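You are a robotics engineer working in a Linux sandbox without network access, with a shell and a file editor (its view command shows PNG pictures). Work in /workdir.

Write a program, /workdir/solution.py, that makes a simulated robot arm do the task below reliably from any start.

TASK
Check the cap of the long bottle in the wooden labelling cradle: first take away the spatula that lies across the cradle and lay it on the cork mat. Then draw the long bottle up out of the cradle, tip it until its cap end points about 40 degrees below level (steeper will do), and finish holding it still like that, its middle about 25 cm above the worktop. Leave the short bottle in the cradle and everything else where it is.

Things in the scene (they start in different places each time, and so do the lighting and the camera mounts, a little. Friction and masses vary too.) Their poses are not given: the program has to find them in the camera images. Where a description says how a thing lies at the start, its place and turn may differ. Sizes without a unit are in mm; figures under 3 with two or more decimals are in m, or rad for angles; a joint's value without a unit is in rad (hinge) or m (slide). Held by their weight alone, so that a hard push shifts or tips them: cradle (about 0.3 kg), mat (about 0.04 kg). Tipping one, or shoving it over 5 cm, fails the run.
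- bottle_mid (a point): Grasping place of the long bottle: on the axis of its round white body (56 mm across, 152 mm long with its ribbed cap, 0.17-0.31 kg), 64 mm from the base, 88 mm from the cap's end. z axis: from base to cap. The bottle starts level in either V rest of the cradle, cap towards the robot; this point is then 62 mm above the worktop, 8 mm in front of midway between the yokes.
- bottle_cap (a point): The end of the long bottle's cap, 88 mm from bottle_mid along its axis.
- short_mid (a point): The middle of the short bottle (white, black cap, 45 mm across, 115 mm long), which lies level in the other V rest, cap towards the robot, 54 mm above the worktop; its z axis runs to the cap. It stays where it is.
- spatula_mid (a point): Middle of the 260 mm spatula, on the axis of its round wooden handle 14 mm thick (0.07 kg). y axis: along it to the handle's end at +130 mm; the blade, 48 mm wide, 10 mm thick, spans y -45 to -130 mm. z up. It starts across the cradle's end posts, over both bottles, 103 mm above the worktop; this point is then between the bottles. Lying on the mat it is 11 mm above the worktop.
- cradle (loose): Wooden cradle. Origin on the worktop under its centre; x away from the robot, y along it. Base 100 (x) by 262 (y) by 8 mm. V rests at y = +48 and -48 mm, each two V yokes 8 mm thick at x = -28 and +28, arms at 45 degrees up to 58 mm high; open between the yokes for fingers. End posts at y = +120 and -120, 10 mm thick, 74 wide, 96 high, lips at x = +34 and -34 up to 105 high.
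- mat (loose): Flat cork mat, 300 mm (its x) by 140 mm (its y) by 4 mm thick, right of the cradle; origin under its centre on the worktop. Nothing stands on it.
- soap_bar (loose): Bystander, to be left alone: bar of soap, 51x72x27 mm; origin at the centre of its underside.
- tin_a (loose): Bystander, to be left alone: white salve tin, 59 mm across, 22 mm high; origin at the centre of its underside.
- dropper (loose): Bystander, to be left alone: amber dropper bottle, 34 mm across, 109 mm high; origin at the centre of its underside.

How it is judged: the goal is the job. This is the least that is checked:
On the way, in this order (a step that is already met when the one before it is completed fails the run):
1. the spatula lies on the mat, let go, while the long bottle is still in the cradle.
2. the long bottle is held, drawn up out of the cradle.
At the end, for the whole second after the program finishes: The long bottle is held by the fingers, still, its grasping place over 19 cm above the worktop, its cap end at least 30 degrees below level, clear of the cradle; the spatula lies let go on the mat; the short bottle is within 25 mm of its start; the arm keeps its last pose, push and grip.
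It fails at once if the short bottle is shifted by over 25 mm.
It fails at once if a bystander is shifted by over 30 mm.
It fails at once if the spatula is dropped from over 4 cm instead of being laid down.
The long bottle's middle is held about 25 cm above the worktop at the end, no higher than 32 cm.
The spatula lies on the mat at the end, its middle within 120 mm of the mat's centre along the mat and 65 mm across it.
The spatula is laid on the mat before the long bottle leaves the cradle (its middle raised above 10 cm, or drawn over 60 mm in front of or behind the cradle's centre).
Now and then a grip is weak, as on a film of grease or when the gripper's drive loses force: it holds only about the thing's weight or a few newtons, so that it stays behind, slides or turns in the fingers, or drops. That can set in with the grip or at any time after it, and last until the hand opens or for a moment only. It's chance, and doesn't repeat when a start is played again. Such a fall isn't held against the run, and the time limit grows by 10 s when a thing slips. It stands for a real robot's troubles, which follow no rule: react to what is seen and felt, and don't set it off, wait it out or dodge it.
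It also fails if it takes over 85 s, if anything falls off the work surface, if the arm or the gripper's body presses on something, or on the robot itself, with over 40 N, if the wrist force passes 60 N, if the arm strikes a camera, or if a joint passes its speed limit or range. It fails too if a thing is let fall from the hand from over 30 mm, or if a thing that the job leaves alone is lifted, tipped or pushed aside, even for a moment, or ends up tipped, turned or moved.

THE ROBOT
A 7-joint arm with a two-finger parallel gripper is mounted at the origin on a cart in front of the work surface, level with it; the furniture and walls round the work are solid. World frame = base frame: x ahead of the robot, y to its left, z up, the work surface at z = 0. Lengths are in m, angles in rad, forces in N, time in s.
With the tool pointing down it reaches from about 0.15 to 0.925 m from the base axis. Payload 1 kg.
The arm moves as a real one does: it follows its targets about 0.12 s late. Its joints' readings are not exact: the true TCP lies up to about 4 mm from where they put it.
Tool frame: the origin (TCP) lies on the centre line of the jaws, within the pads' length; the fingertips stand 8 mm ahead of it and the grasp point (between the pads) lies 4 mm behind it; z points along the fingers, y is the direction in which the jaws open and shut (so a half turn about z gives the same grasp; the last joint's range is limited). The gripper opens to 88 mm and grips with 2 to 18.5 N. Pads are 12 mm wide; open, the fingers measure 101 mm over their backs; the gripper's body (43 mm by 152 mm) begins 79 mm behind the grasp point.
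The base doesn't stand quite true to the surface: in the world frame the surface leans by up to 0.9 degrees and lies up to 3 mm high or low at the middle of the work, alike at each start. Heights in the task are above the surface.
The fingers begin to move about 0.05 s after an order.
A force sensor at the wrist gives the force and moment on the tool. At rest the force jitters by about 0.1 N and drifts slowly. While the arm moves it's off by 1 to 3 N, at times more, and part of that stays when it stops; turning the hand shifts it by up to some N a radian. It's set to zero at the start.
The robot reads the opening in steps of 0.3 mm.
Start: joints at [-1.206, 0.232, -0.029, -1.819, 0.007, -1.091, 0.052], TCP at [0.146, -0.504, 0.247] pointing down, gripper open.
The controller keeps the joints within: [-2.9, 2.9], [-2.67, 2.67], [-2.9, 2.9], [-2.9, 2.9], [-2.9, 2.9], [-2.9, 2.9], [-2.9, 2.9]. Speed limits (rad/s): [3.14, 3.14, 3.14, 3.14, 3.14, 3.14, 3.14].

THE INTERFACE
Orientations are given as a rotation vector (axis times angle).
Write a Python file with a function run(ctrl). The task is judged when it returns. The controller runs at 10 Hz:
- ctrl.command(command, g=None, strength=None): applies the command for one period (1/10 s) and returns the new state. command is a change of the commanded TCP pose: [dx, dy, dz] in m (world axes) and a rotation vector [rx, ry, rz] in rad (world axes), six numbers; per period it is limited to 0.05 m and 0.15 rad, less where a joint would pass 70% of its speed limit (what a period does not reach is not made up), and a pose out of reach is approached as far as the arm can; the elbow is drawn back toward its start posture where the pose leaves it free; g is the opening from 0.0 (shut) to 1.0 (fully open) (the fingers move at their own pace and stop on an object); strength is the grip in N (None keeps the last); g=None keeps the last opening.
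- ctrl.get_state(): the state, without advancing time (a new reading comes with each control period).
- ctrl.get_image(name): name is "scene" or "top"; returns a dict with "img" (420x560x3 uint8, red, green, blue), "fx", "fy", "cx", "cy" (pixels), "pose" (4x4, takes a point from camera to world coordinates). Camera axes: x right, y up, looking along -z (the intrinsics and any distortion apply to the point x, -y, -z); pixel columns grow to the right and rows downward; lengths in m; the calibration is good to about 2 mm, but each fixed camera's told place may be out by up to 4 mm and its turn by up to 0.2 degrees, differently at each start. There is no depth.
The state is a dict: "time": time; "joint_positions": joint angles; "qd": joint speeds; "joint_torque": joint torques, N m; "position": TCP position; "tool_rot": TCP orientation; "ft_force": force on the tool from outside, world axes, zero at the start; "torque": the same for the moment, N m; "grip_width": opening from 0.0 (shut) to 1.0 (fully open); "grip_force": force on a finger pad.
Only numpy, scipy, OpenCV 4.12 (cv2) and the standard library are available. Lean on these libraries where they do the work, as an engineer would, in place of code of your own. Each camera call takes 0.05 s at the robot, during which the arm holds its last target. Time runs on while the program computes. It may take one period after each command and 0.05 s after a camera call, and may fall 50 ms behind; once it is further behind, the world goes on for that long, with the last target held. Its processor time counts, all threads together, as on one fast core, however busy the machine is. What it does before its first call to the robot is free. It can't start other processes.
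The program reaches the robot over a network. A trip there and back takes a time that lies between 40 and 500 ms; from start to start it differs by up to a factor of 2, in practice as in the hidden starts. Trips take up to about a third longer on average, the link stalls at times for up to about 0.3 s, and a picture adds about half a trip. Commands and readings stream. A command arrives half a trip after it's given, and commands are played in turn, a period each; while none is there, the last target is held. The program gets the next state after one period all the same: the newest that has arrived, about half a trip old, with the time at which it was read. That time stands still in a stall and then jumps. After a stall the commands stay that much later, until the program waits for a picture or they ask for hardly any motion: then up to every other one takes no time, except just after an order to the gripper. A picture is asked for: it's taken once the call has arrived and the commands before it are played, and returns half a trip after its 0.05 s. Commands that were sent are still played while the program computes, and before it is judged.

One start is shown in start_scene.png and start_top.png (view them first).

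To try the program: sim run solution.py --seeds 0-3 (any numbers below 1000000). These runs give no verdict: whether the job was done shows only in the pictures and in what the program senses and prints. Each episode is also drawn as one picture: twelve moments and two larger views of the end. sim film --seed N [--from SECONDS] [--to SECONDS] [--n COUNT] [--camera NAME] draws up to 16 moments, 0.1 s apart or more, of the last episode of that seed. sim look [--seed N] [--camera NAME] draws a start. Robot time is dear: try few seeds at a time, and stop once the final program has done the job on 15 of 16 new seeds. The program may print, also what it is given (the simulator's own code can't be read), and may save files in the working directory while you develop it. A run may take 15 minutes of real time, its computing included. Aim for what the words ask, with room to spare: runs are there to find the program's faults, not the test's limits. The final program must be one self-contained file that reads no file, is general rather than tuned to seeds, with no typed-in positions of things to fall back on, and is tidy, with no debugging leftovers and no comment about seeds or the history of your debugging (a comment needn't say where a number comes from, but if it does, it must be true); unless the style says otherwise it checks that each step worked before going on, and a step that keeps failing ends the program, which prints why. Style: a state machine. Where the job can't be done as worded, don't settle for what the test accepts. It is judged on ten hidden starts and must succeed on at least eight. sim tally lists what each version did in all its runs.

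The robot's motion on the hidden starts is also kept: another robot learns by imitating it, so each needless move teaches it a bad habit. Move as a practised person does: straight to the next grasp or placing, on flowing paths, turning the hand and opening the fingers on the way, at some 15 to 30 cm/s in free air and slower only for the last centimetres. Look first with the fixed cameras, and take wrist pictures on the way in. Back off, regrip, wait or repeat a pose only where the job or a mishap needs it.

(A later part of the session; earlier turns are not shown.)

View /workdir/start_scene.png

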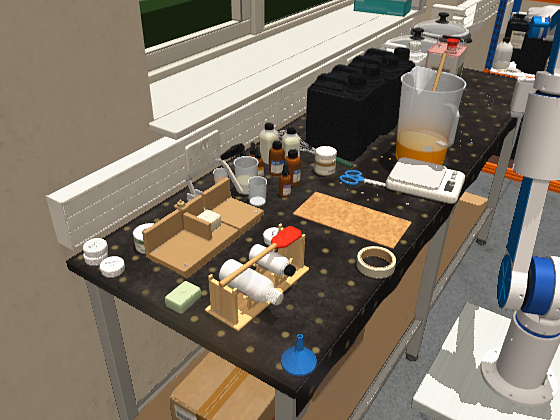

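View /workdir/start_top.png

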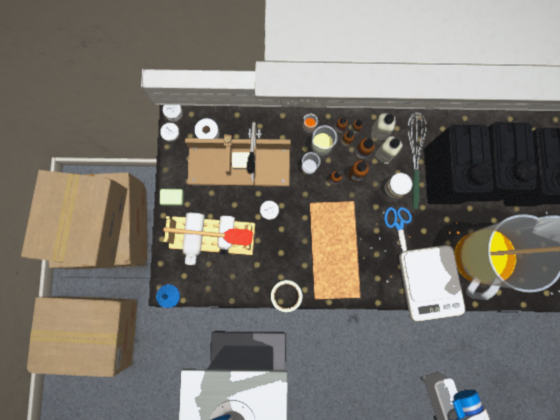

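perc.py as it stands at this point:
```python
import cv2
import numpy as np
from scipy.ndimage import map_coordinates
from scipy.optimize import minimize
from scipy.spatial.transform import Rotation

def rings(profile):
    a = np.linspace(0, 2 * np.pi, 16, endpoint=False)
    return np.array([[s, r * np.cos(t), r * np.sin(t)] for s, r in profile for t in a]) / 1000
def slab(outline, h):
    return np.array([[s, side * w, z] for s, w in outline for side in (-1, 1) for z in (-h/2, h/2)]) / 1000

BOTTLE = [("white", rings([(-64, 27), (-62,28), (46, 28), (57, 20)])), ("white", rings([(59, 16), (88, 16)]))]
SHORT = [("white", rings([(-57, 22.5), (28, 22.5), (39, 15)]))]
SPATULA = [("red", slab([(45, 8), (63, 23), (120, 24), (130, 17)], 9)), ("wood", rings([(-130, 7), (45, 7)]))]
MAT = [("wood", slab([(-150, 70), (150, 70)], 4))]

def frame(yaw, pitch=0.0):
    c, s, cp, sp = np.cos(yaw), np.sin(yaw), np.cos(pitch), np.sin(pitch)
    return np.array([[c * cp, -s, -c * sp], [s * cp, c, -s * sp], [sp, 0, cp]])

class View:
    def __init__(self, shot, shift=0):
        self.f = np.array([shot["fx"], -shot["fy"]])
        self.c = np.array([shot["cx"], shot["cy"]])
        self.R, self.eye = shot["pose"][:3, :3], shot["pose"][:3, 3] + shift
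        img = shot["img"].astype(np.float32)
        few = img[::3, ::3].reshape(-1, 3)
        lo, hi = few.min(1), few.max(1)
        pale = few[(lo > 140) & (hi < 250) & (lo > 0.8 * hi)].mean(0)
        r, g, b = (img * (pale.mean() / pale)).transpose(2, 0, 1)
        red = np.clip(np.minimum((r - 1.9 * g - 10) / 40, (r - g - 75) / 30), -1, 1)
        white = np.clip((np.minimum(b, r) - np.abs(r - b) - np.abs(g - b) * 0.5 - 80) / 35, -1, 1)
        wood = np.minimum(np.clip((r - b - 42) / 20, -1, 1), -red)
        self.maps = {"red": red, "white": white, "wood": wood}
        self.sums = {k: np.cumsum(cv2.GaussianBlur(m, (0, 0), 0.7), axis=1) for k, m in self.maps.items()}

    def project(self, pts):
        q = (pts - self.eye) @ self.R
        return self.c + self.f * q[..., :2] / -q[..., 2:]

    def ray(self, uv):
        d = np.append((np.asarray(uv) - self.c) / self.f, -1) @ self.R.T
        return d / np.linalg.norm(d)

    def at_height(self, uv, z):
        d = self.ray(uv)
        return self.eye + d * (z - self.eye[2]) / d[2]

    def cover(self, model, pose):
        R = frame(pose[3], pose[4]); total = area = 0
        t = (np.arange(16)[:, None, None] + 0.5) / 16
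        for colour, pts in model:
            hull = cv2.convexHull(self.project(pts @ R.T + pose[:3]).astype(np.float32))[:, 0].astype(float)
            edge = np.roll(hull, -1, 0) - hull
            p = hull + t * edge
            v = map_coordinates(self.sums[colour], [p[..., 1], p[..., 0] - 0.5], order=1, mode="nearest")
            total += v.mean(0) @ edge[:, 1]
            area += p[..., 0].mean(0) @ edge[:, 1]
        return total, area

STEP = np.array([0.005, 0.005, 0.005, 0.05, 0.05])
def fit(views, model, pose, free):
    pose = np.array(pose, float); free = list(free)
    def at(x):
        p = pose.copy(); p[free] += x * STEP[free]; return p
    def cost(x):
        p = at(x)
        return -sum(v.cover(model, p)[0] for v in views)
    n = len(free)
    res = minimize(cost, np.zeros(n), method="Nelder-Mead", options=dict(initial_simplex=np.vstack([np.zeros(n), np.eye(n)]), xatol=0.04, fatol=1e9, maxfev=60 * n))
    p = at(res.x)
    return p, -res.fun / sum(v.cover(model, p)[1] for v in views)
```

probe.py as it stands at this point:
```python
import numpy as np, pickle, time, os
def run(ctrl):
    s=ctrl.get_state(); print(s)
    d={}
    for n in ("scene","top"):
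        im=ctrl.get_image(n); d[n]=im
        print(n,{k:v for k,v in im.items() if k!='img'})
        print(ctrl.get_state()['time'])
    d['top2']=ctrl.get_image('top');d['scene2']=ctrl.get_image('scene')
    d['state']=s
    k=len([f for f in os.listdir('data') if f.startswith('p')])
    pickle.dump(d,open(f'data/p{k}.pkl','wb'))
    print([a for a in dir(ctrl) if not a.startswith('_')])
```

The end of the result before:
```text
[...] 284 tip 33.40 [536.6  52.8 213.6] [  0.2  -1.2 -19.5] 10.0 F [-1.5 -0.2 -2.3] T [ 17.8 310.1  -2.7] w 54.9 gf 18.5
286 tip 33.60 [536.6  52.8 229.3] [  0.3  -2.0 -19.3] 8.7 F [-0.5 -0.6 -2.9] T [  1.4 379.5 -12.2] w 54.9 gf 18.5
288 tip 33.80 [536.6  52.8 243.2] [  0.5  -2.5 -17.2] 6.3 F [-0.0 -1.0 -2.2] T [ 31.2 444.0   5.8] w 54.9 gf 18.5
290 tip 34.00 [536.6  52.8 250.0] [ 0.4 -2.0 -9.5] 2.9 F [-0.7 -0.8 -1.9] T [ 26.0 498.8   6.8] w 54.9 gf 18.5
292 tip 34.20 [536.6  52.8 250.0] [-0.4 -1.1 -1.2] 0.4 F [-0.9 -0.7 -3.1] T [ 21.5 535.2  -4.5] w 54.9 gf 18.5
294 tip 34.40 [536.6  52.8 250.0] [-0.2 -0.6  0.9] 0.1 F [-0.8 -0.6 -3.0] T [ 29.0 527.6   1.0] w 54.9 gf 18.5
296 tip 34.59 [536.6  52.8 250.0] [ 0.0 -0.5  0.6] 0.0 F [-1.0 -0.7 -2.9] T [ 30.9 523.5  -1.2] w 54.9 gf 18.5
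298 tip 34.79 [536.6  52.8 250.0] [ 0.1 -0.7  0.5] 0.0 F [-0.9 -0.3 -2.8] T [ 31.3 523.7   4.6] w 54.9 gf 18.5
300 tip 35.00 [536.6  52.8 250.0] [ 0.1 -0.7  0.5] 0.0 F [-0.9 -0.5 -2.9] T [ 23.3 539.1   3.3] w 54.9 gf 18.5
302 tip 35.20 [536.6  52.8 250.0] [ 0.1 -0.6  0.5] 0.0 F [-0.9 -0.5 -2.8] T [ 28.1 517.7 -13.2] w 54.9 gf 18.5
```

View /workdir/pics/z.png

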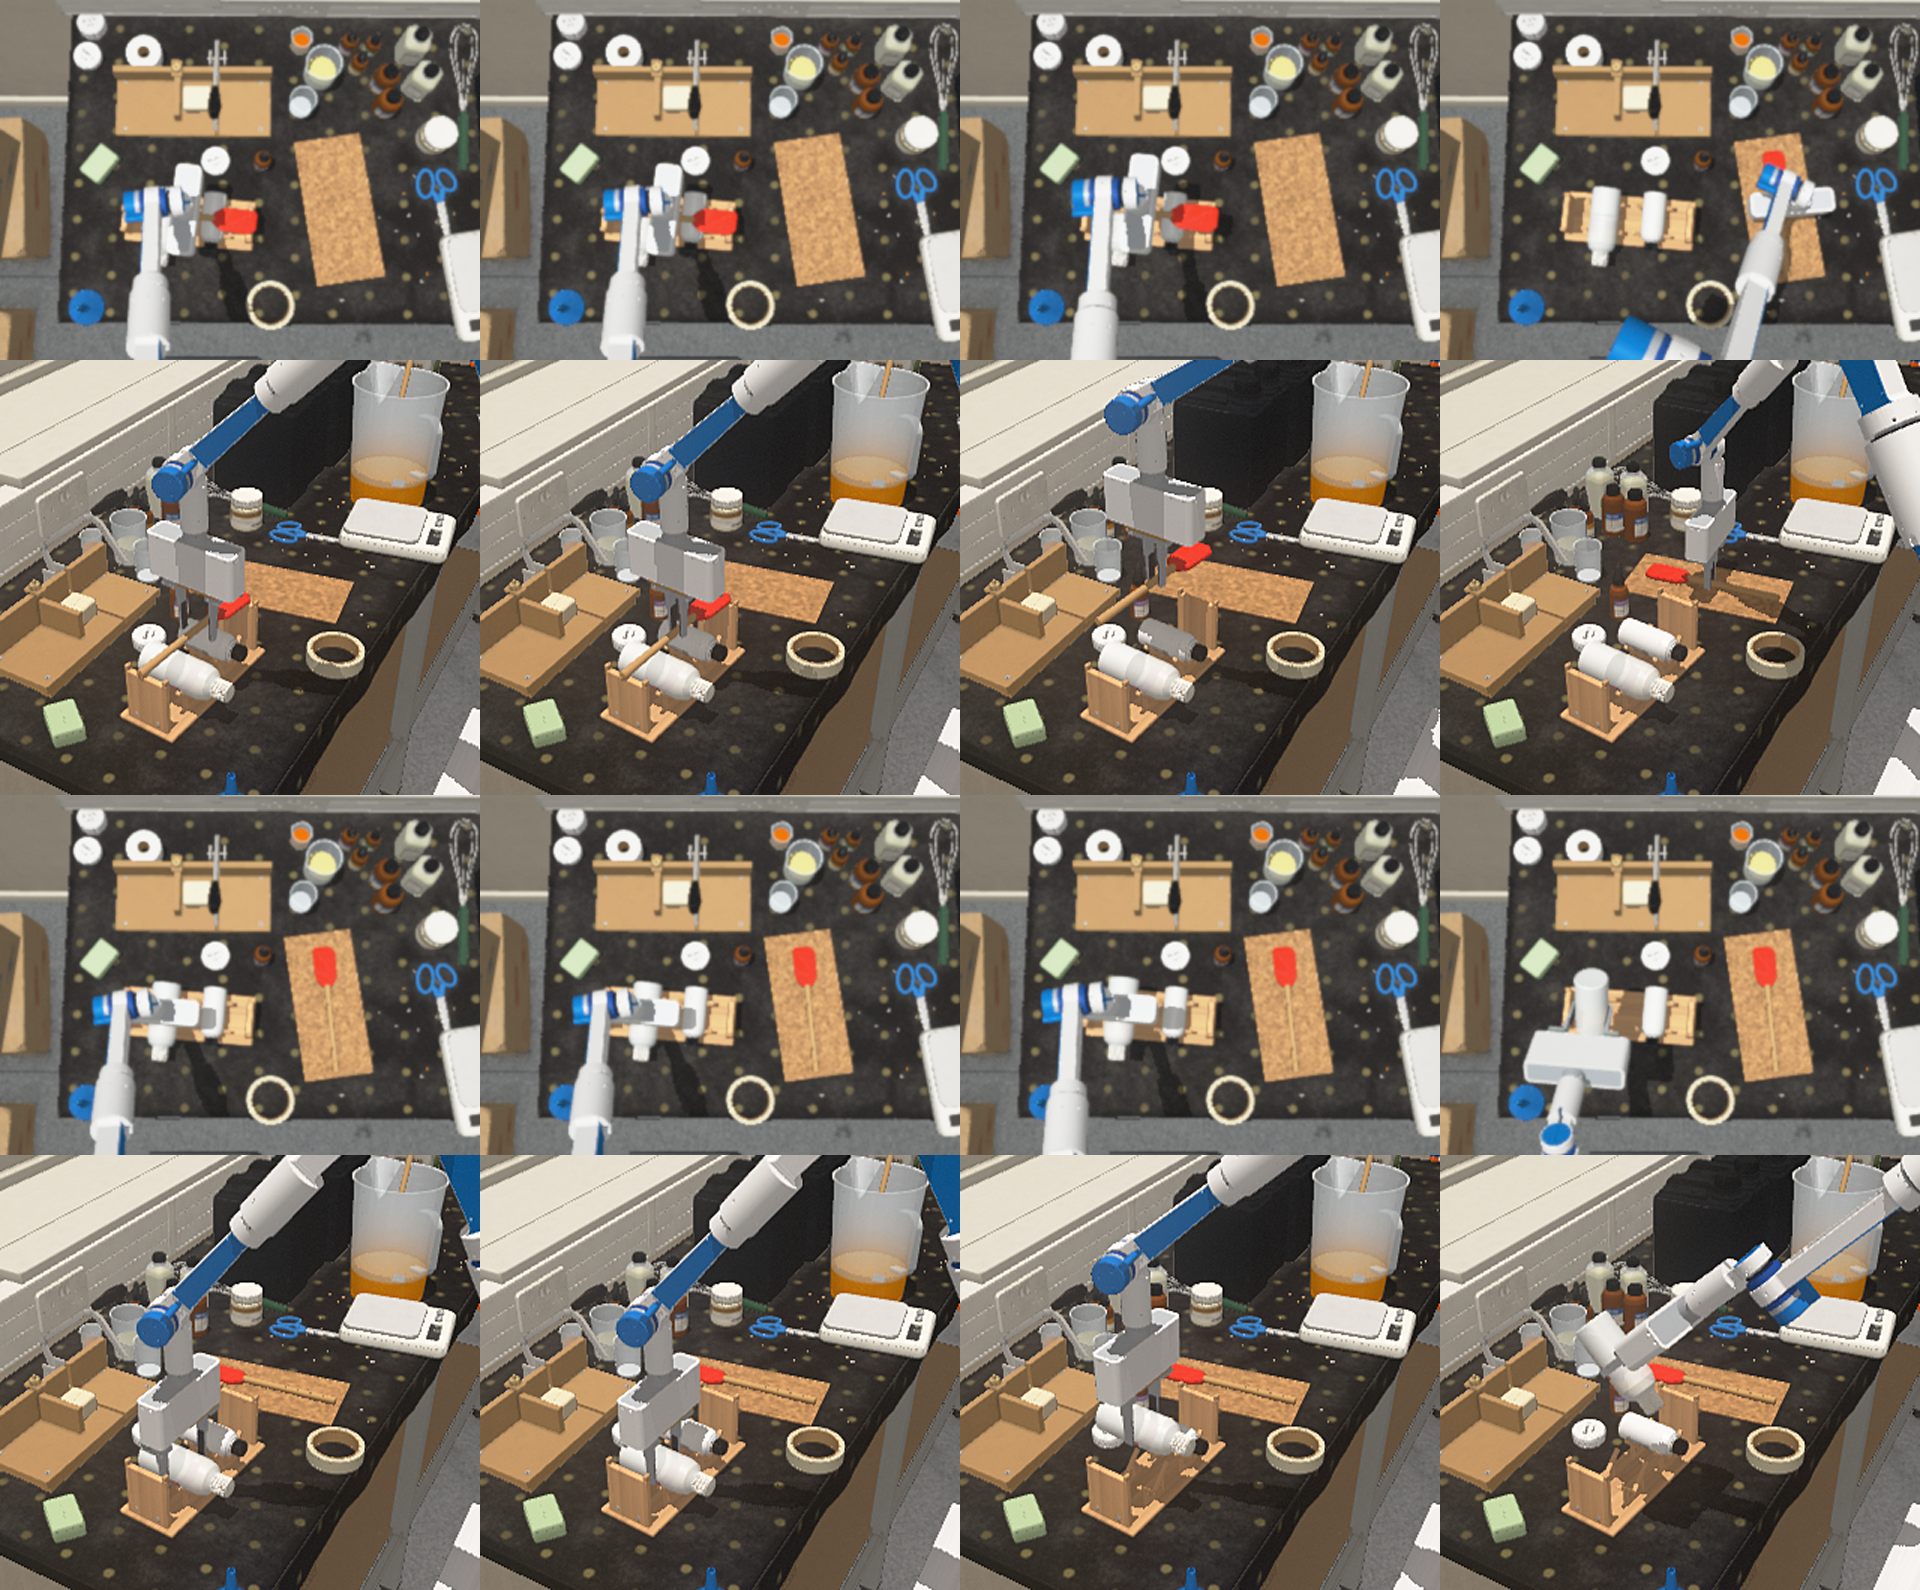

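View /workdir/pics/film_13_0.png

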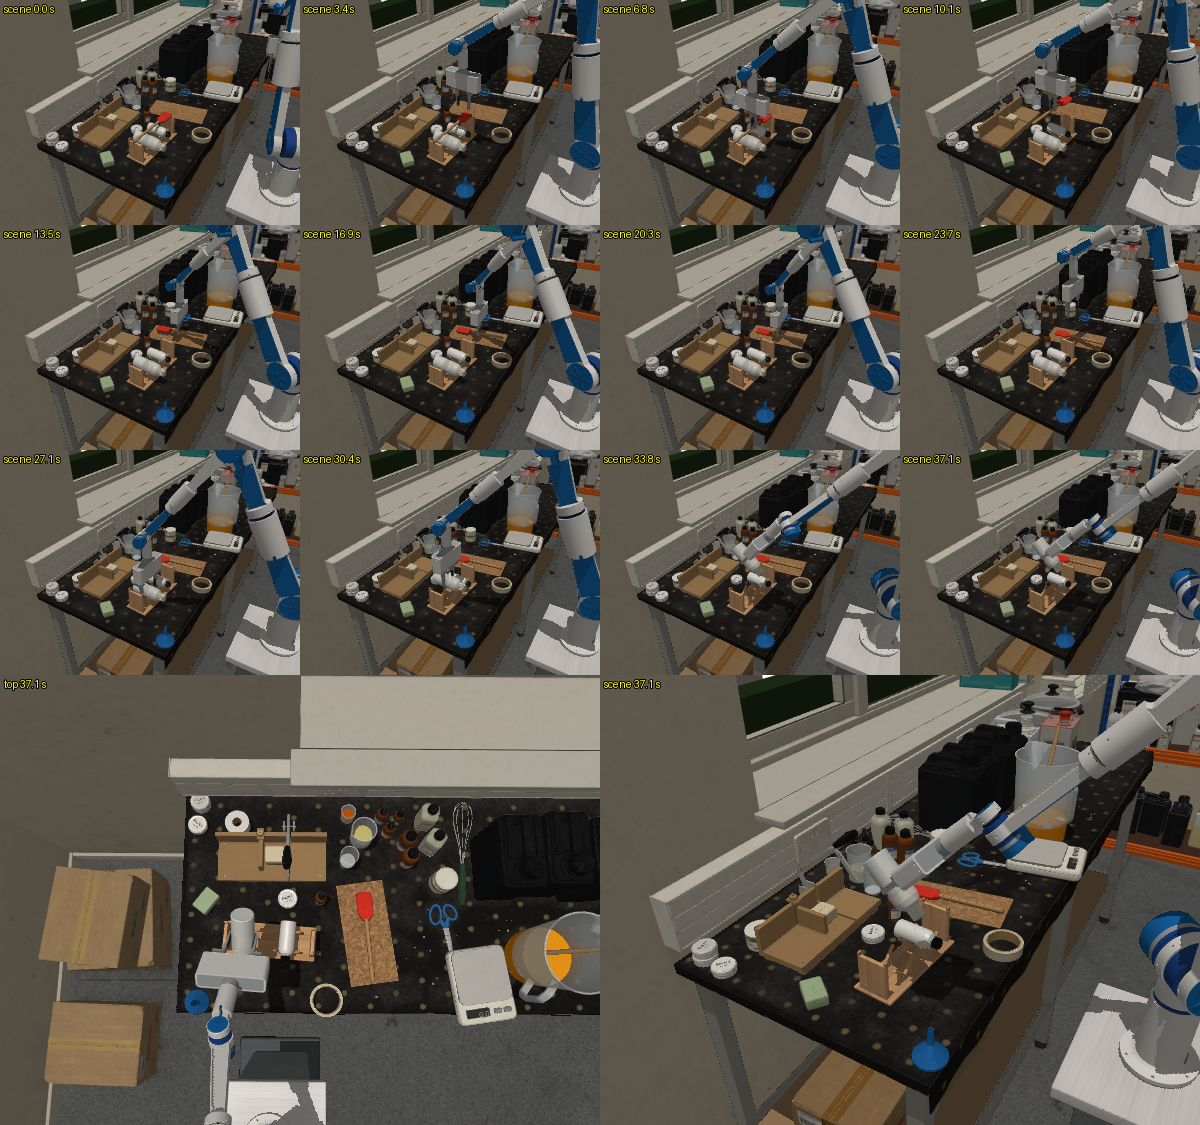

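```bash
cd /workdir; cat > solution.py <<'E'
"""Lay the spatula on the cork mat, then draw the long bottle out of the cradle and hold it cap down.

Things are found by fitting their outlines to colour evidence in the two fixed cameras.
The job is a state machine (class Job): each state does one step, checks it and names the next.

A pose is (x, y, z, yaw, pitch): a place, and the heading and rise of an axis through it. That axis
runs to the cap of a bottle, to the blade of the spatula, along the mat, and along the hand's x.
"""
import cv2
import numpy as np
from scipy.ndimage import map_coordinates
from scipy.optimize import minimize
from scipy.spatial.transform import Rotation

X, Y, Z, YAW, PITCH = range(5)

# The things
SPATULA_HEIGHT = 0.103      # of its axis, on the cradle's posts
BOTTLE_HEIGHT = 0.062       # of its axis, in a V rest
REST_OFFSET = 0.048         # from the cradle's centre to either V rest
MAT_THICKNESS = 0.004
HANDLE_WIDTH = 0.014
BOTTLE_WIDTH = 0.056
BALANCE_POINT = 0.015       # of the spatula, from its middle towards the blade

# The hand
FULL_OPENING = 0.088
HANDLE_OPENING = 0.045
FINGERTIP = 0.008           # ahead of the TCP
GRIP = 18.5
WRIST_RANGE = 2.4           # how far the hand may turn from straight ahead of the arm

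# The motion
PERIOD = 0.1
SPEED = 0.28
TURN_RATE = 1.1
TURN_LEVER = 0.2            # path length that one radian counts for
TRAVEL_HEIGHT = 0.18
BUMP = 10.0                 # a change of wrist force that means a collision
HOLD_HEIGHT = 0.25
HOLD_PITCH = np.radians(-43)
TRIES = 4


class GiveUp(Exception):
    """The job can't go on; the message says why."""


# ---------------------------------------------------------------- geometry

def wrap(angle):
    return (angle + np.pi) % (2 * np.pi) - np.pi


def axes(pose):
    """Columns: along the pose's axis, level to its left, and upward across it."""
    c, s, cp, sp = np.cos(pose[YAW]), np.sin(pose[YAW]), np.cos(pose[PITCH]), np.sin(pose[PITCH])
    return np.array([[c * cp, -s, -c * sp], [s * cp, c, -s * sp], [sp, 0.0, cp]])


def shifted(pose, along=0.0, left=0.0, up=0.0):
    return np.r_[pose[:3] + axes(pose) @ [along, left, up], pose[3:]]


def at_height(pose, z):
    return np.r_[pose[:2], z, pose[3:]]


def reversed_axis(pose):
    return np.r_[pose[:3], pose[YAW] + np.pi, -pose[PITCH]]


def offset(pose, origin):
    """The place of pose in the axes of origin."""
    return (pose[:3] - origin[:3]) @ axes(origin)


def rings(*profile):
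    """Corners of a round part, from (place along the axis, radius) in mm."""
    turn = np.linspace(0, 2 * np.pi, 16, endpoint=False)
    return np.array([[s, r * np.cos(t), r * np.sin(t)] for s, r in profile for t in turn]) / 1000


def slab(low, high, *outline):
    """Corners of a flat part, from (place along the axis, half width) in mm."""
    return np.array([[s, side * w, z] for s, w in outline for side in (-1, 1) for z in (low, high)]) / 1000


# A model is a list of convex parts, each with its colour.
BOTTLE = [("white", rings((-64, 28), (46, 28), (57, 20))), ("white", rings((59, 16), (88, 16)))]
SPATULA = [("red", slab(-5, 3, (45, 8), (63, 23), (120, 24), (130, 17))), ("wood", rings((-120, 7), (35, 7)))]
MAT = [("wood", slab(-2, 2, (-150, 70), (150, 70)))]
HAND_BODY = slab(83, 160, (-24, 79), (24, 79))


# ---------------------------------------------------------------- vision

class View:
    """One picture, with maps of the evidence (-1 to 1) for each colour."""

    def __init__(self, shot, correction):
        self.focal = np.array([shot["fx"], -shot["fy"]])
        self.centre = np.array([shot["cx"], shot["cy"]])
        self.rotation = shot["pose"][:3, :3]
        self.eye = shot["pose"][:3, 3] + correction
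        self.image = shot["img"].astype(np.float32)
        sample = self.image[::3, ::3].reshape(-1, 3)
        low, high = sample.min(1), sample.max(1)
        pale = sample[(low > 0.55 * np.percentile(low, 99)) & (high < 250) & (low > 0.8 * high)].mean(0)
        r, g, b = cv2.split(self.image * (pale.mean() / pale))
        self.maps, self.row_sums = {}, {}
        self.set_map("red", np.minimum((r - 1.9 * g - 10) / 40, (r - g - 75) / 30))
        self.set_map("wood", np.minimum((r - b - 42) / 20, -self.maps["red"]))
        self.set_map("white", (np.minimum(r, b) - abs(r - b) - abs(g - b) / 2 - 80) / 35)

    def set_map(self, colour, evidence):
        self.maps[colour] = np.clip(evidence, -1, 1).astype(np.float32)
        self.row_sums[colour] = np.cumsum(cv2.GaussianBlur(self.maps[colour], (0, 0), 0.7), axis=1)

    def project(self, points):
        local = (points - self.eye) @ self.rotation
        return self.centre + self.focal * local[..., :2] / -local[..., 2:]

    def point_at(self, pixel, z):
        """Where the line of sight through a pixel is at height z."""
        ray = self.rotation @ np.append((pixel - self.centre) / self.focal, -1)
        return self.eye + ray * (z - self.eye[2]) / ray[2]

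    def outline(self, corners, pose):
        pixels = self.project(corners @ axes(pose).T + pose[:3])
        return cv2.convexHull(pixels.astype(np.float32))[:, 0].astype(float)

    def mask(self, parts, pose):
        mask = np.zeros(self.image.shape[:2], np.uint8)
        for corners in parts:
            cv2.fillConvexPoly(mask, self.outline(corners, pose).round().astype(np.int32), 1)
        return mask

    def blobs(self, mask, least_area, z):
        """Centres of the mask's patches that cover least_area (m2) or more, placed at height z."""
        _, _, stats, centres = cv2.connectedComponentsWithStats(mask.astype(np.uint8))
        pixel_area = ((self.eye[2] - z) / self.focal[0]) ** 2
        large = stats[1:, cv2.CC_STAT_AREA] * pixel_area >= least_area
        return [self.point_at(centre, z) for centre in centres[1:][large]]

    def evidence(self, model, pose):
        """The evidence summed inside the model's outline, and its area, by Green's theorem."""
        total = area = 0.0
        fractions = (np.arange(16)[:, None, None] + 0.5) / 16
        for colour, corners in model:
            outline = self.outline(corners, pose)
            edges = np.roll(outline, -1, axis=0) - outline
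            u, v = (outline + fractions * edges).transpose(2, 0, 1)
            sums = map_coordinates(self.row_sums[colour], [v, u - 0.5], order=1, mode="nearest")
            total += sums.mean(0) @ edges[:, 1]
            area += u.mean(0) @ edges[:, 1]
        return total, area


def match(views, model, pose):
    """How well the model at this pose agrees with the views, from -1 to 1."""
    total, area = np.sum([view.evidence(model, pose) for view in views], axis=0)
    return total / area


def best(views, model, poses, count=1):
    return sorted(poses, key=lambda pose: -match(views, model, pose))[:count]


def fit(views, model, pose, free):
    """Refine the free coordinates of the pose."""
    steps = np.diag([0.006, 0.006, 0.006, 0.06, 0.06])[list(free)]

    def cost(x):
        return -sum(view.evidence(model, pose + x @ steps)[0] for view in views)

    simplex = np.vstack([np.zeros(len(steps)), np.eye(len(steps))])
    options = {"initial_simplex": simplex, "xatol": 0.05, "fatol": np.inf, "maxfev": 60 * len(steps)}
    return pose + minimize(cost, simplex[0], method="Nelder-Mead", options=options).x @ steps


def in_reach(point):
    return point[X] > 0.2 and np.hypot(point[X], point[Y]) < 0.85


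def spatula_by_blade(blade, yaw, pitch=0.0):
    return shifted(np.r_[blade, yaw, pitch], along=-0.09)


class Eyes:
    """The two fixed cameras. survey() comes first: it also brings them into agreement."""

    HEADINGS = np.linspace(-np.pi, np.pi, 48, endpoint=False)

    def __init__(self, ctrl):
        self.ctrl = ctrl
        self.corrections = {"top": np.zeros(3), "scene": np.zeros(3)}
        self.first_views = self.first_bottle = None

    def look(self):
        shots = {name: self.ctrl.get_image(name) for name in self.corrections}
        return [View(shot, self.corrections[name]) for name, shot in shots.items()]

    def survey(self):
        """Poses of the spatula, the long bottle and the mat as they lie at the start, or None."""
        views = top, scene = self.look()
        blades = filter(in_reach, top.blobs(top.maps["red"] > 0, 0.0015, SPATULA_HEIGHT))
        guesses = [spatula_by_blade(blade, yaw) for blade in blades for yaw in self.HEADINGS]
        if not guesses:
            return None
        spatula = fit([top], SPATULA, best([top], SPATULA, guesses)[0], (X, Y, YAW))

        cap_yaw = min(spatula[YAW] + np.array([-0.5, 0.5]) * np.pi, key=np.cos)
        centre = np.r_[spatula[:2], BOTTLE_HEIGHT, cap_yaw, 0.0]
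        guesses = [shifted(centre, 0.008, side * REST_OFFSET) for side in (-1, 1)]
        bottle = max((fit([top], BOTTLE, guess, (X, Y, YAW)) for guess in guesses),
                     key=lambda pose: top.evidence(BOTTLE, pose)[0])

        patches = filter(in_reach, top.blobs(top.maps["wood"] > 0, 0.025, MAT_THICKNESS / 2))
        guesses = [np.r_[patch, yaw, 0.0] for patch in patches if patch[Y] < spatula[Y] - 0.15
                   for yaw in self.HEADINGS[:24]]
        if not guesses:
            return None
        mat = fit([top], MAT, best([top], MAT, guesses)[0], (X, Y, YAW))
        if min(match([top], SPATULA, spatula), match([top], BOTTLE, bottle), match([top], MAT, mat)) < 0.35:
            return None

        # Each camera is trusted across its line of sight only.
        gap = np.mean([fit([scene], model, pose, (X, Y))[:2] - pose[:2]
                       for model, pose in ((SPATULA, spatula), (BOTTLE, bottle))], axis=0)
        sights = [(bottle[:3] - view.eye) / np.linalg.norm(bottle[:3] - view.eye) for view in views]
        top_weight, scene_weight = (np.eye(2) - np.outer(s[:2], s[:2]) for s in sights)
        shift = np.linalg.solve(top_weight + scene_weight, scene_weight @ gap)
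        for name, view, change in zip(self.corrections, views, (shift, shift - gap)):
            self.corrections[name][:2] += change
            view.eye[:2] += change
        for pose in (spatula, bottle, mat):
            pose[:2] += shift
        self.first_views, self.first_bottle = views, bottle
        return spatula, bottle, mat

    def look_for_bottle(self, hand):
        """Views in which the hand and the other white things don't count as white."""
        views = self.look()
        for view, first in zip(views, self.first_views):
            own = first.mask([corners for _, corners in BOTTLE], self.first_bottle)
            unchanged = abs(view.image - first.image).max(axis=2) < 12
            white = view.maps["white"].copy()
            white[unchanged & (cv2.dilate(own, None) == 0) & (white > 0)] = -0.3
            white[view.mask([HAND_BODY], hand) > 0] = 0.0
            view.set_map("white", white)
        return views

    def search_spatula(self):
        """The spatula's pose wherever it has fallen, or None."""
        views = top, _ = self.look()
        guesses = []
        for blade in filter(in_reach, top.blobs(top.maps["red"] > 0, 0.001, 0.05)):
            for level in best([top], SPATULA, [spatula_by_blade(blade, yaw) for yaw in self.HEADINGS], 3):
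                guesses += [spatula_by_blade(top.point_at(top.project(blade), z), level[YAW],
                                             np.arcsin((z - end) / 0.22))
                            for z in np.arange(0.005, 0.12, 0.015) for end in np.arange(0.007, 0.16, 0.025)]
        return self.best_fit(views, SPATULA, guesses)

    def search_bottle(self, hand):
        """The long bottle's pose wherever it has fallen, or None."""
        views = top, _ = self.look_for_bottle(hand)
        solid = cv2.erode((top.maps["white"] > 0).astype(np.uint8), np.ones((9, 9)))
        guesses = []
        for spot in filter(in_reach, top.blobs(solid, 0.0003, 0.06)):
            levels = [np.r_[spot, yaw, 0.0] for yaw in self.HEADINGS[::2]]
            for level in best([top], BOTTLE, levels, 4):
                guesses += [np.r_[top.point_at(top.project(spot), z), level[YAW], pitch]
                            for z in (0.028, 0.06, 0.09, 0.12) for pitch in (-0.8, -0.4, 0.0, 0.4, 0.8)]
        return self.best_fit(views, BOTTLE, guesses)

    @staticmethod
    def best_fit(views, model, guesses):
        fits = [fit(views, model, guess, range(5)) for guess in best(views, model, guesses, 4)]
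        fits = [pose for pose in fits if -0.01 < pose[Z] < 0.16 and match(views, model, pose) > 0.3]
        return best(views, model, fits)[0] if fits else None

    def freest_handle_place(self, spatula):
        """The place on the handle, near the balance point, with the least clutter under the hand."""
        top = self.first_views[0]
        clutter = np.maximum(top.maps["white"], np.maximum(top.maps["wood"], top.maps["red"])) > 0
        clutter = cv2.morphologyEx(clutter.astype(np.uint8), cv2.MORPH_OPEN, np.ones((7, 7)))
        footprint = slab(0, 0, (-30, 85), (30, 85))

        def cost(along):
            under = top.mask([footprint], at_height(shifted(spatula, along), 0.08)) > 0
            return clutter[under].mean() + 2 * abs(along - BALANCE_POINT)

        return min(np.arange(-0.075, 0.03, 0.015), key=cost)


# ---------------------------------------------------------------- motion

def tool_rotation(pose):
    return Rotation.from_matrix(axes(pose) * [1, -1, -1])


def within_wrist_range(pose):
    """The same pose, its yaw counted from the direction in which the arm points."""
    bearing = np.arctan2(pose[Y], pose[X])
    return np.r_[pose[:3], bearing + wrap(pose[YAW] - bearing), pose[PITCH]]


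def wrist_turn(pose):
    return abs(wrap(pose[YAW] - np.arctan2(pose[Y], pose[X])))


def plan(corners, speed):
    """Poses, one for each period, along the polyline with its corners rounded."""
    scale = np.array([1, 1, 1, TURN_LEVER, TURN_LEVER])
    points = [corners[0] * scale]
    for corner in corners[1:]:
        if np.linalg.norm(corner * scale - points[-1]) > 1e-4:
            points.append(corner * scale)
    if len(points) == 1:
        return []
    curve, t = [points[0]], np.linspace(0, 1, 25)[:, None]
    for i in range(1, len(points) - 1):
        before, corner, after = points[i - 1:i + 2]
        entry, leave = (corner + (end - corner) * min(0.7 if outer else 0.45, 0.09 / np.linalg.norm(end - corner))
                        for end, outer in ((before, i == 1), (after, i == len(points) - 2)))
        curve.extend((1 - t) ** 2 * entry + 2 * t * (1 - t) * corner + t ** 2 * leave)
    curve = np.array(curve + [points[-1]])
    arc = np.r_[0, np.cumsum(np.linalg.norm(np.diff(curve, axis=0), axis=1))]

    def poses_at(s):
        return np.column_stack([np.interp(s, arc, column) for column in curve.T]) / scale

    s = np.linspace(0, arc[-1], 300)
    rate = np.gradient(poses_at(s), s, axis=0)
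    limit = 1 / np.maximum(np.linalg.norm(rate[:, :3], axis=1) / speed,
                           np.linalg.norm(rate[:, 3:], axis=1) / TURN_RATE)
    v = np.minimum.reduce([limit, np.sqrt(0.02 ** 2 + 0.9 * s), np.sqrt(0.015 ** 2 + 0.5 * (arc[-1] - s))])
    times = np.r_[0, np.cumsum(2 * np.diff(s) / (v[1:] + v[:-1]))]
    ticks = np.linspace(0, times[-1], int(np.ceil(times[-1] / PERIOD)) + 1)[1:]
    return poses_at(np.interp(ticks, times, s))


class Arm:
    """Streams poses to the robot and keeps the pose last commanded."""

    def __init__(self, ctrl):
        self.ctrl = ctrl
        self.state = ctrl.get_state()
        self.rotation = Rotation.from_rotvec(self.state["tool_rot"])
        x_axis = self.rotation.apply([1, 0, 0])
        self.pose = within_wrist_range(np.r_[self.state["position"], np.arctan2(x_axis[1], x_axis[0]), 0.0])
        self.forces = [self.state["ft_force"]]

    @property
    def width(self):
        return self.state["grip_width"] * FULL_OPENING

    def usual_force(self):
        return np.median(self.forces[-9:], axis=0)

    def holds(self, width):
        return abs(self.width - width) < 0.005

    def grips_firmly(self):
        return self.state["grip_force"] > 0.6 * GRIP

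    def step(self, pose=None, opening=None):
        pose = self.pose if pose is None else pose
        rotation = tool_rotation(pose)
        change = np.r_[pose[:3] - self.pose[:3], (rotation * self.rotation.inv()).as_rotvec()]
        self.state = self.ctrl.command(change, None if opening is None else opening / FULL_OPENING, GRIP)
        self.pose, self.rotation = pose, rotation
        self.forces.append(self.state["ft_force"])

    def move(self, *corners, opening=None, speed=SPEED, as_long_as=lambda: True):
        """Flow through the corners. False if it bumped into something or the condition ceased."""
        for pose in plan([self.pose, *corners], speed):
            stride = pose - self.pose
            self.step(pose, opening)
            if np.linalg.norm(self.forces[-1] - self.usual_force()) > BUMP:
                self.step(np.r_[self.state["position"], self.pose[3:]])
                return False
            if not as_long_as():
                for share in (0.6, 0.25):
                    self.step(self.pose + share * stride)
                return False
        return True

    def travel(self, goal, **options):
        """Go up, across and down to the goal, turning the hand while it is up."""
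        height = max(TRAVEL_HEIGHT, goal[Z] + 0.06)
        return self.move(at_height(self.pose, max(height, self.pose[Z])), at_height(goal, height), goal, **options)

    def touch_down(self, depth):
        """Creep down, by depth at most, and rest just clear of what is met. False if nothing is.

        The command is kept within a few mm of the last reading, which bounds the push whatever the delay.
        """
        floor, unloaded = self.pose[Z] - depth, self.usual_force()[Z]
        for _ in range(60):
            reached = self.state["position"][Z]
            if self.forces[-1][Z] - unloaded > 2.5:
                self.step(at_height(self.pose, reached + 0.0005))
                return True
            if self.pose[Z] < floor:
                break
            self.step(at_height(self.pose, np.clip(reached - 0.004, self.pose[Z] - 0.0012, self.pose[Z])))
        return False

    def close_on(self, width):
        """Shut the fingers. True if they then press firmly on something of this width."""
        for _ in range(20):
            self.step(opening=0.0)
            if self.grips_firmly() or self.width < 0.002:
                break
        return self.holds(width) and self.grips_firmly()

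    def open_to(self, opening):
        """Open the fingers and wait until they have let go."""
        let_go = min(self.width + 0.008, opening - 0.004)
        for _ in range(20):
            self.step(opening=opening)
            if self.width > let_go:
                return
        raise GiveUp("the fingers don't open")


# ---------------------------------------------------------------- the job

class Job:
    """The state machine. Each state is a method that returns the next state, or None when done."""

    def __init__(self, ctrl):
        self.arm, self.eyes = Arm(ctrl), Eyes(ctrl)
        self.spatula = self.bottle = self.mat = None    # where they were last seen lying
        self.handle_place = BALANCE_POINT               # where along the spatula it is gripped
        self.sense = 1          # 1 if the hand's x runs with the gripped thing's axis, -1 if against it
        self.in_hand = None     # the bottle in the hand's axes: place, then pitch
        self.mishaps = {}

    def run(self):
        state = self.survey
        while state:
            state = state()

    def mishap(self, step, reason, next_state):
        """Count a failure of this step, and go on to next_state unless it keeps failing."""
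        self.mishaps[step] = self.mishaps.get(step, 0) + 1
        print(f"{self.arm.state['time']:.1f} s, {step}: {reason}")
        if self.mishaps[step] >= TRIES:
            raise GiveUp(f"{step} failed {TRIES} times, last because {reason}")
        return next_state

    # -- states: the spatula

    def survey(self):
        found = self.eyes.survey()
        if found is None:
            return self.mishap("survey", "the spatula, the long bottle or the mat was not seen", self.survey)
        self.spatula, self.bottle, self.mat = found
        return self.take_spatula

    def take_spatula(self):
        arm = self.arm
        grasp = self.choose_grasp(shifted(self.spatula, self.handle_place), depth=0.001)
        if grasp[Z] > 0.03:
            arrived = arm.travel(grasp, opening=HANDLE_OPENING)
        else:
            arrived = arm.travel(at_height(grasp, max(grasp[Z], FINGERTIP) + 0.014), opening=HANDLE_OPENING)
            if arrived:
                arm.touch_down(0.022)
        if not arrived:
            return self.mishap("spatula", "the hand met something on its way", self.find_spatula)
        if arm.close_on(HANDLE_WIDTH):
            return self.lay_spatula
        weak = arm.holds(HANDLE_WIDTH)
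        arm.open_to(HANDLE_OPENING)
        if weak:
            return self.mishap("spatula", "the grip is weak", self.regrip_spatula)
        return self.mishap("spatula", "the fingers missed the handle", self.find_spatula)

    def regrip_spatula(self):
        if self.arm.close_on(HANDLE_WIDTH):
            return self.lay_spatula
        self.arm.open_to(HANDLE_OPENING)
        return self.mishap("spatula", "no firm grip", self.find_spatula)

    def lay_spatula(self):
        arm = self.arm
        options = [(lay, within_wrist_range(self.hand_like(shifted(lay, self.handle_place))))
                   for lay in (self.mat, reversed_axis(self.mat))]
        lay, hand = min(options, key=lambda o: abs(o[1][YAW] - arm.pose[YAW]) + 9 * (wrist_turn(o[1]) > WRIST_RANGE))
        carried = arm.travel(at_height(hand, MAT_THICKNESS + FINGERTIP + 0.008),
                             as_long_as=lambda: arm.holds(HANDLE_WIDTH))
        if not carried and not arm.holds(HANDLE_WIDTH):
            return self.mishap("spatula", "it slipped from the fingers", self.find_spatula)
        if not carried:
            arm.move(at_height(arm.pose, arm.pose[Z] + 0.03))
            return self.mishap("spatula", "it met something on its way", self.lay_spatula)
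        if not arm.touch_down(0.022):
            raise GiveUp("the mat was not felt under the spatula")
        self.spatula = at_height(lay, MAT_THICKNESS + HANDLE_WIDTH / 2)
        return self.release_spatula

    def release_spatula(self):
        """The pictures are taken while the fingers open."""
        self.arm.step(opening=HANDLE_OPENING)
        views = top, scene = self.eyes.look()
        self.arm.open_to(HANDLE_WIDTH + 0.016)
        self.spatula = fit([scene], SPATULA, self.spatula, (X, Y, YAW))
        if match(views, SPATULA[:1], self.spatula) < -0.2 or not self.spatula_on_mat():
            return self.mishap("spatula", "it is not seen lying on the mat", self.find_spatula)
        self.bottle = fit([top], BOTTLE, self.bottle, (X, Y, YAW))
        return self.take_bottle if match([top], BOTTLE, self.bottle) > 0.6 else self.find_bottle

    def find_spatula(self):
        self.draw_back(HANDLE_OPENING)
        found = self.eyes.search_spatula()
        if found is None:
            return self.mishap("spatula", "it is nowhere to be seen", self.find_spatula)
        self.spatula = found
        if self.spatula_on_mat():
            return self.find_bottle
        self.handle_place = self.eyes.freest_handle_place(found) if found[Z] < 0.08 else BALANCE_POINT
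        return self.take_spatula

    # -- states: the bottle

    def take_bottle(self):
        arm = self.arm
        grasp = self.choose_grasp(shifted(self.bottle, -0.002), depth=0.005)
        if not arm.travel(grasp, opening=FULL_OPENING):
            return self.mishap("bottle", "the hand met something on its way", self.find_bottle)
        return self.grip_bottle

    def grip_bottle(self):
        arm = self.arm
        if arm.close_on(BOTTLE_WIDTH):
            self.in_hand = self.relative_to_hand(self.bottle)
            return self.tip_bottle
        weak = arm.holds(BOTTLE_WIDTH)
        arm.open_to(FULL_OPENING)
        if weak:
            return self.mishap("bottle", "the grip is weak", self.grip_bottle)
        return self.mishap("bottle", "the fingers missed its body", self.find_bottle)

    def tip_bottle(self):
        """Draw it up, and tip it on the rest of the way."""
        arm = self.arm
        goal = self.hand_for(np.r_[self.bottle[:2], HOLD_HEIGHT, self.bottle[YAW], HOLD_PITCH])
        clear = at_height(arm.pose, max(arm.pose[Z], self.bottle[Z] + 0.09))
        if arm.move(clear, goal, speed=0.2, as_long_as=self.bottle_held):
            return self.check_bottle
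        return self.bottle_trouble()

    def check_bottle(self):
        arm = self.arm
        arm.step()
        views = self.eyes.look_for_bottle(arm.pose)
        expected = self.bottle_in_world()
        guesses = [shifted(expected + [0, 0, 0, 0, turn], slide)
                   for turn in np.arange(-0.8, 1.3, 0.2) for slide in (-0.02, 0.0, 0.02, 0.04)]
        fits = [fit(views, BOTTLE, guess, (X, Y, Z, PITCH)) for guess in [expected] + best(views, BOTTLE, guesses)]
        seen = best(views, BOTTLE, fits)[0]
        arm.step()
        if not self.bottle_held():
            return self.bottle_trouble()
        if np.linalg.norm(seen[:3] - expected[:3]) < 0.015 and abs(seen[PITCH] - expected[PITCH]) < 0.12:
            print(f"Done: the long bottle is held {100 * seen[Z]:.0f} cm up, "
                  f"its cap {-np.degrees(seen[PITCH]):.0f} degrees below level.")
            return None
        self.in_hand = self.relative_to_hand(seen)
        again = "hold" in self.mishaps
        return self.mishap("hold", "the bottle has moved in the fingers", self.put_back if again else self.tip_bottle)

    def put_back(self):
        """Set the bottle down where it was taken, to grip it afresh."""
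        arm = self.arm
        rest = self.hand_for(self.bottle)
        over = at_height(rest, np.clip(arm.pose[Z], rest[Z] + 0.008, rest[Z] + 0.08))
        if arm.move(over, at_height(rest, rest[Z] + 0.008), as_long_as=lambda: arm.holds(BOTTLE_WIDTH)):
            arm.touch_down(0.016)
        arm.open_to(FULL_OPENING)
        return self.find_bottle

    def find_bottle(self):
        self.draw_back(FULL_OPENING)
        found = self.eyes.search_bottle(self.arm.pose)
        if found is None:
            return self.mishap("bottle", "it is nowhere to be seen", self.find_bottle)
        self.bottle = found
        return self.take_bottle

    # -- helpers

    def bottle_held(self):
        return self.arm.holds(BOTTLE_WIDTH) and self.arm.grips_firmly()

    def bottle_trouble(self):
        if self.arm.holds(BOTTLE_WIDTH):
            return self.mishap("bottle", "the grip weakened or the bottle caught on something", self.put_back)
        return self.mishap("bottle", "it slipped from the fingers", self.find_bottle)

    def spatula_on_mat(self):
        ends = [offset(shifted(self.spatula, along), self.mat) for along in (-0.11, 0.11)]
        return bool(np.all(np.abs(ends) < [0.15, 0.06, 0.025]))

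    def draw_back(self, opening):
        """Take the hand out of the cameras' way, towards the robot's base."""
        pose = self.arm.pose
        bearing = np.arctan2(pose[Y], pose[X])
        back = np.r_[0.28 * np.cos(bearing), 0.28 * np.sin(bearing), 0.25, pose[YAW], 0.0]
        if not self.arm.move(at_height(pose, max(pose[Z], TRAVEL_HEIGHT)), back, opening=opening):
            raise GiveUp("the hand is caught and can't draw back")

    def hand_like(self, pose):
        """The hand's pose when it is square to a thing at this pose."""
        return pose if self.sense > 0 else reversed_axis(pose)

    def choose_grasp(self, place, depth):
        """The hand's pose across a thing's axis, the TCP depth beyond it, with the lesser turn."""
        square = np.r_[place[:4], np.clip(place[PITCH], -0.6, 0.6)]
        options = {1: within_wrist_range(square), -1: within_wrist_range(reversed_axis(square))}
        self.sense = min(options, key=lambda sense: abs(options[sense][YAW] - self.arm.pose[YAW])
                         + 9 * (wrist_turn(options[sense]) > WRIST_RANGE))
        return shifted(options[self.sense], up=-depth)

    def relative_to_hand(self, bottle):
        hand = self.arm.pose
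        return np.r_[offset(bottle, hand), self.sense * bottle[PITCH] - hand[PITCH]]

    def bottle_in_world(self):
        hand = self.arm.pose
        return self.hand_like(shifted(hand, *self.in_hand[:3]) + [0, 0, 0, 0, self.in_hand[3]])

    def hand_for(self, bottle):
        """The hand's pose that puts the held bottle at this pose."""
        hand = within_wrist_range(self.hand_like(bottle)) - [0, 0, 0, 0, self.in_hand[3]]
        return shifted(hand, *-self.in_hand[:3])


def run(ctrl):
    try:
        Job(ctrl).run()
    except GiveUp as reason:
        print(f"Stopped: {reason}.")
E
cat > t2.py <<'E'
from solution import *
import pickle,time
np.set_printoptions(precision=1,suppress=True,linewidth=200)
U=np.array([1000,1000,1000,57.3,57.3])
class C:
    def __init__(s,d): s.d=d
    def get_image(s,n): return s.d[n]
if __name__=='__main__':
  D=[]
  for k in range(12):
    d=pickle.load(open(f'data/p{k}.pkl','rb'))
    e=Eyes(C(d)); t=time.time(); sp,bo,mat=e.survey(); t=time.time()-t
    top,sc=e.first_views
    g=[(fit([sc],m,p,(0,1))-p)[:2]*1000 for m,p in((SPATULA,sp),(BOTTLE,bo),(MAT,mat))]; D.append(np.ravel(g))
    t1=time.time(); s2=e.search_spatula(); t1=time.time()-t1
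    print(k,'%.2f %.2f'%(t,t1),sp*U,bo*U,mat*U,e.corrections['top']*1000,np.ravel(g),np.array([match([top],m,p) for m,p in((SPATULA,sp),(BOTTLE,bo),(MAT,mat))])*10,(s2-sp)*U)
  print(np.mean(D,0),np.std(D,0))
  d=pickle.load(open('data/e0.pkl','rb')); c=C(d['pics']['start']); e=Eyes(c); sp,bo,mat=e.survey()
  c.d=d['pics']['end']; hand=np.r_[d['log'][-1]['cmd'],d['bo'][3]+np.pi,0.78]
  v=e.look_for_bottle(hand); ex=reversed_axis(shifted(hand,up=0.004))
  for dp in (0,0.2,-0.2):
    s=fit(v,BOTTLE,ex+[0,0,0,0,dp],(0,1,2,4)); print(ex*U,(s-ex)*U,match(v,BOTTLE,s))
E
python3 t2.py
```

```text
0 0.13 0.31 [543.6  -2.1 103.  -96.4   0. ] [ 535.8   53.    62.  -184.6    0. ] [ 568.5 -298.9    2.  -176.2    0. ] [-3.6 -0.1  0. ] [-1.4  3.1  1.6 -2.7 -4.2  1.4] [7.7 8.3 9.8] [-0.2 -0.6 -2.1  0.2 -1.1]
1 0.10 0.29 [536.5  38.1 103.  -73.9   0. ] [ 512.7   83.6   62.  -164.5    0. ] [ 508.  -366.6    2.  -178.9    0. ] [1.2 1.1 0. ] [-1.1  2.5  0.8 -2.6  0.6 11.7] [7.6 8.2 9.4] [-2.3  0.3  6.1  1.4 -3.9]
2 0.09 0.25 [507.9 -14.4 103.  -74.6   0. ] [ 512.   -59.5   62.  -164.2    0. ] [ 590.1 -325.1    2.  -169.4    0. ] [1.7 1.4 0. ] [-1.   1.1  1.  -0.9  1.4 -0.8] [ 7.6  6.1 10.2] [-0.  -0.1 -1.4  0.1 -0.3]
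3 0.10 0.34 [ 513.9   -8.7  103.  -100.4    0. ] [ 516.7   45.6   62.  -190.9    0. ] [ 520.2 -307.4    2.  -179.2    0. ] [-2.4  3.3  0. ] [ 0.7  3.  -0.9 -2.9  5.3  7.3] [7.6 8.1 9.9] [ 0.4  0.1 -0.8  0.1 -1.2]
4 0.10 0.32 [544.7 -12.5 103.  -99.5   0. ] [ 542.1   39.4   62.  -190.     0. ] [ 520.4 -337.3    2.  -179.9    0. ] [2.  0.7 0. ] [ 0.6  2.2 -0.5 -2.2 -0.7  1.9] [ 7.7  8.1 10. ] [ 0.   0.2  0.1  0.3 -0.7]
5 0.11 0.33 [525.   22.2 103.  -84.3   0. ] [ 513.    73.2   62.  -176.1    0. ] [ 570.4 -352.7    2.  -169.6    0. ] [2.3 0.6 0. ] [ 0.1  1.7  0.2 -1.4  4.   3.9] [ 7.6  7.9 10.5] [ 0.1 -0.5 -0.3  0.4 -1.3]
6 0.09 0.30 [502.1  53.7 103.  -77.5   0. ] [ 508.8    5.7   62.  -168.6    0. ] [ 584.6 -282.9    2.  -160.1    0. ] [1.7 0.8 0. ] [ 1.  -1.8 -0.3 -1.1  0.2  3.2] [ 7.2  5.9 10.3] [ 0.2 -0.5  1.1  0.2 -0.9]
7 0.10 0.30 [589.5  76.3 103.  -87.    0. ] [ 587.6   32.9   62.  -175.5    0. ] [ 535.  -323.2    2.    -4.9    0. ] [2.6 0.5 0. ] [ 0.2  1.7 -0.2 -1.9  0.9  2.8] [7.9 5.6 9.8] [-1.2 -0.5  2.3  1.  -2.1]
8 0.10 0.33 [531.1  41.5 103.  -90.2   0. ] [ 525.3   -1.7   62.  -179.7    0. ] [ 571.8 -320.3    2.  -169.9    0. ] [-2.1  1.4  0. ] [ 0.5  1.7 -0.5 -1.7 -4.9  3.6] [ 7.8  6.  11.3] [-0.8 -0.3  2.   0.6 -2.2]
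9 0.12 0.36 [528.   11.9 103.  -92.    0. ] [ 514.2  -31.8   62.  -183.     0. ] [ 542.8 -310.1    2.  -171.4    0. ] [-0.3  0.9  0. ] [-0.1  1.9  0.1 -1.9  2.1  2.4] [ 7.5  6.1 10.1] [-0.6 -0.9  0.8  0.4 -1.8]
10 0.12 0.37 [547.6 -10.7 103.  -72.3   0. ] [ 553.1  -53.8   62.  -163.3    0. ] [ 554.2 -334.8    2.  -176.5    0. ] [-3.8  0.9  0. ] [-0.3  1.7  0.4 -1.9  3.8  4.8] [ 7.7  6.2 10.4] [ 0.1 -1.1  1.2  0.5 -2.1]
11 0.12 0.30 [ 510.1  -16.2  103.  -107.1    0. ] [ 517.3   34.1   62.  -196.1    0. ] [ 511.5 -352.     2.  -175.7    0. ] [1.3 1.4 0. ] [ 0.3  1.9 -0.2 -1.5  5.6  4. ] [ 7.7  8.1 10.4] [ 0.2 -0.1 -0.7  0.3 -0.9]
[-0.   1.7  0.1 -1.9  1.2  3.9] [0.7 1.2 0.7 0.6 3.2 3. ]
[533.8  53.  252.8 535.2 -44.7] [-0.6 -1.9  1.3  0.  -1. ] 0.6604385165715752
[533.8  53.  252.8 535.2 -44.7] [-0.4 -2.   1.3  0.  -1. ] 0.6605808816697301
[533.8  53.  252.8 535.2 -44.7] [ 0.1 -2.5  0.9  0.  -1.2] 0.6620180581705235
```

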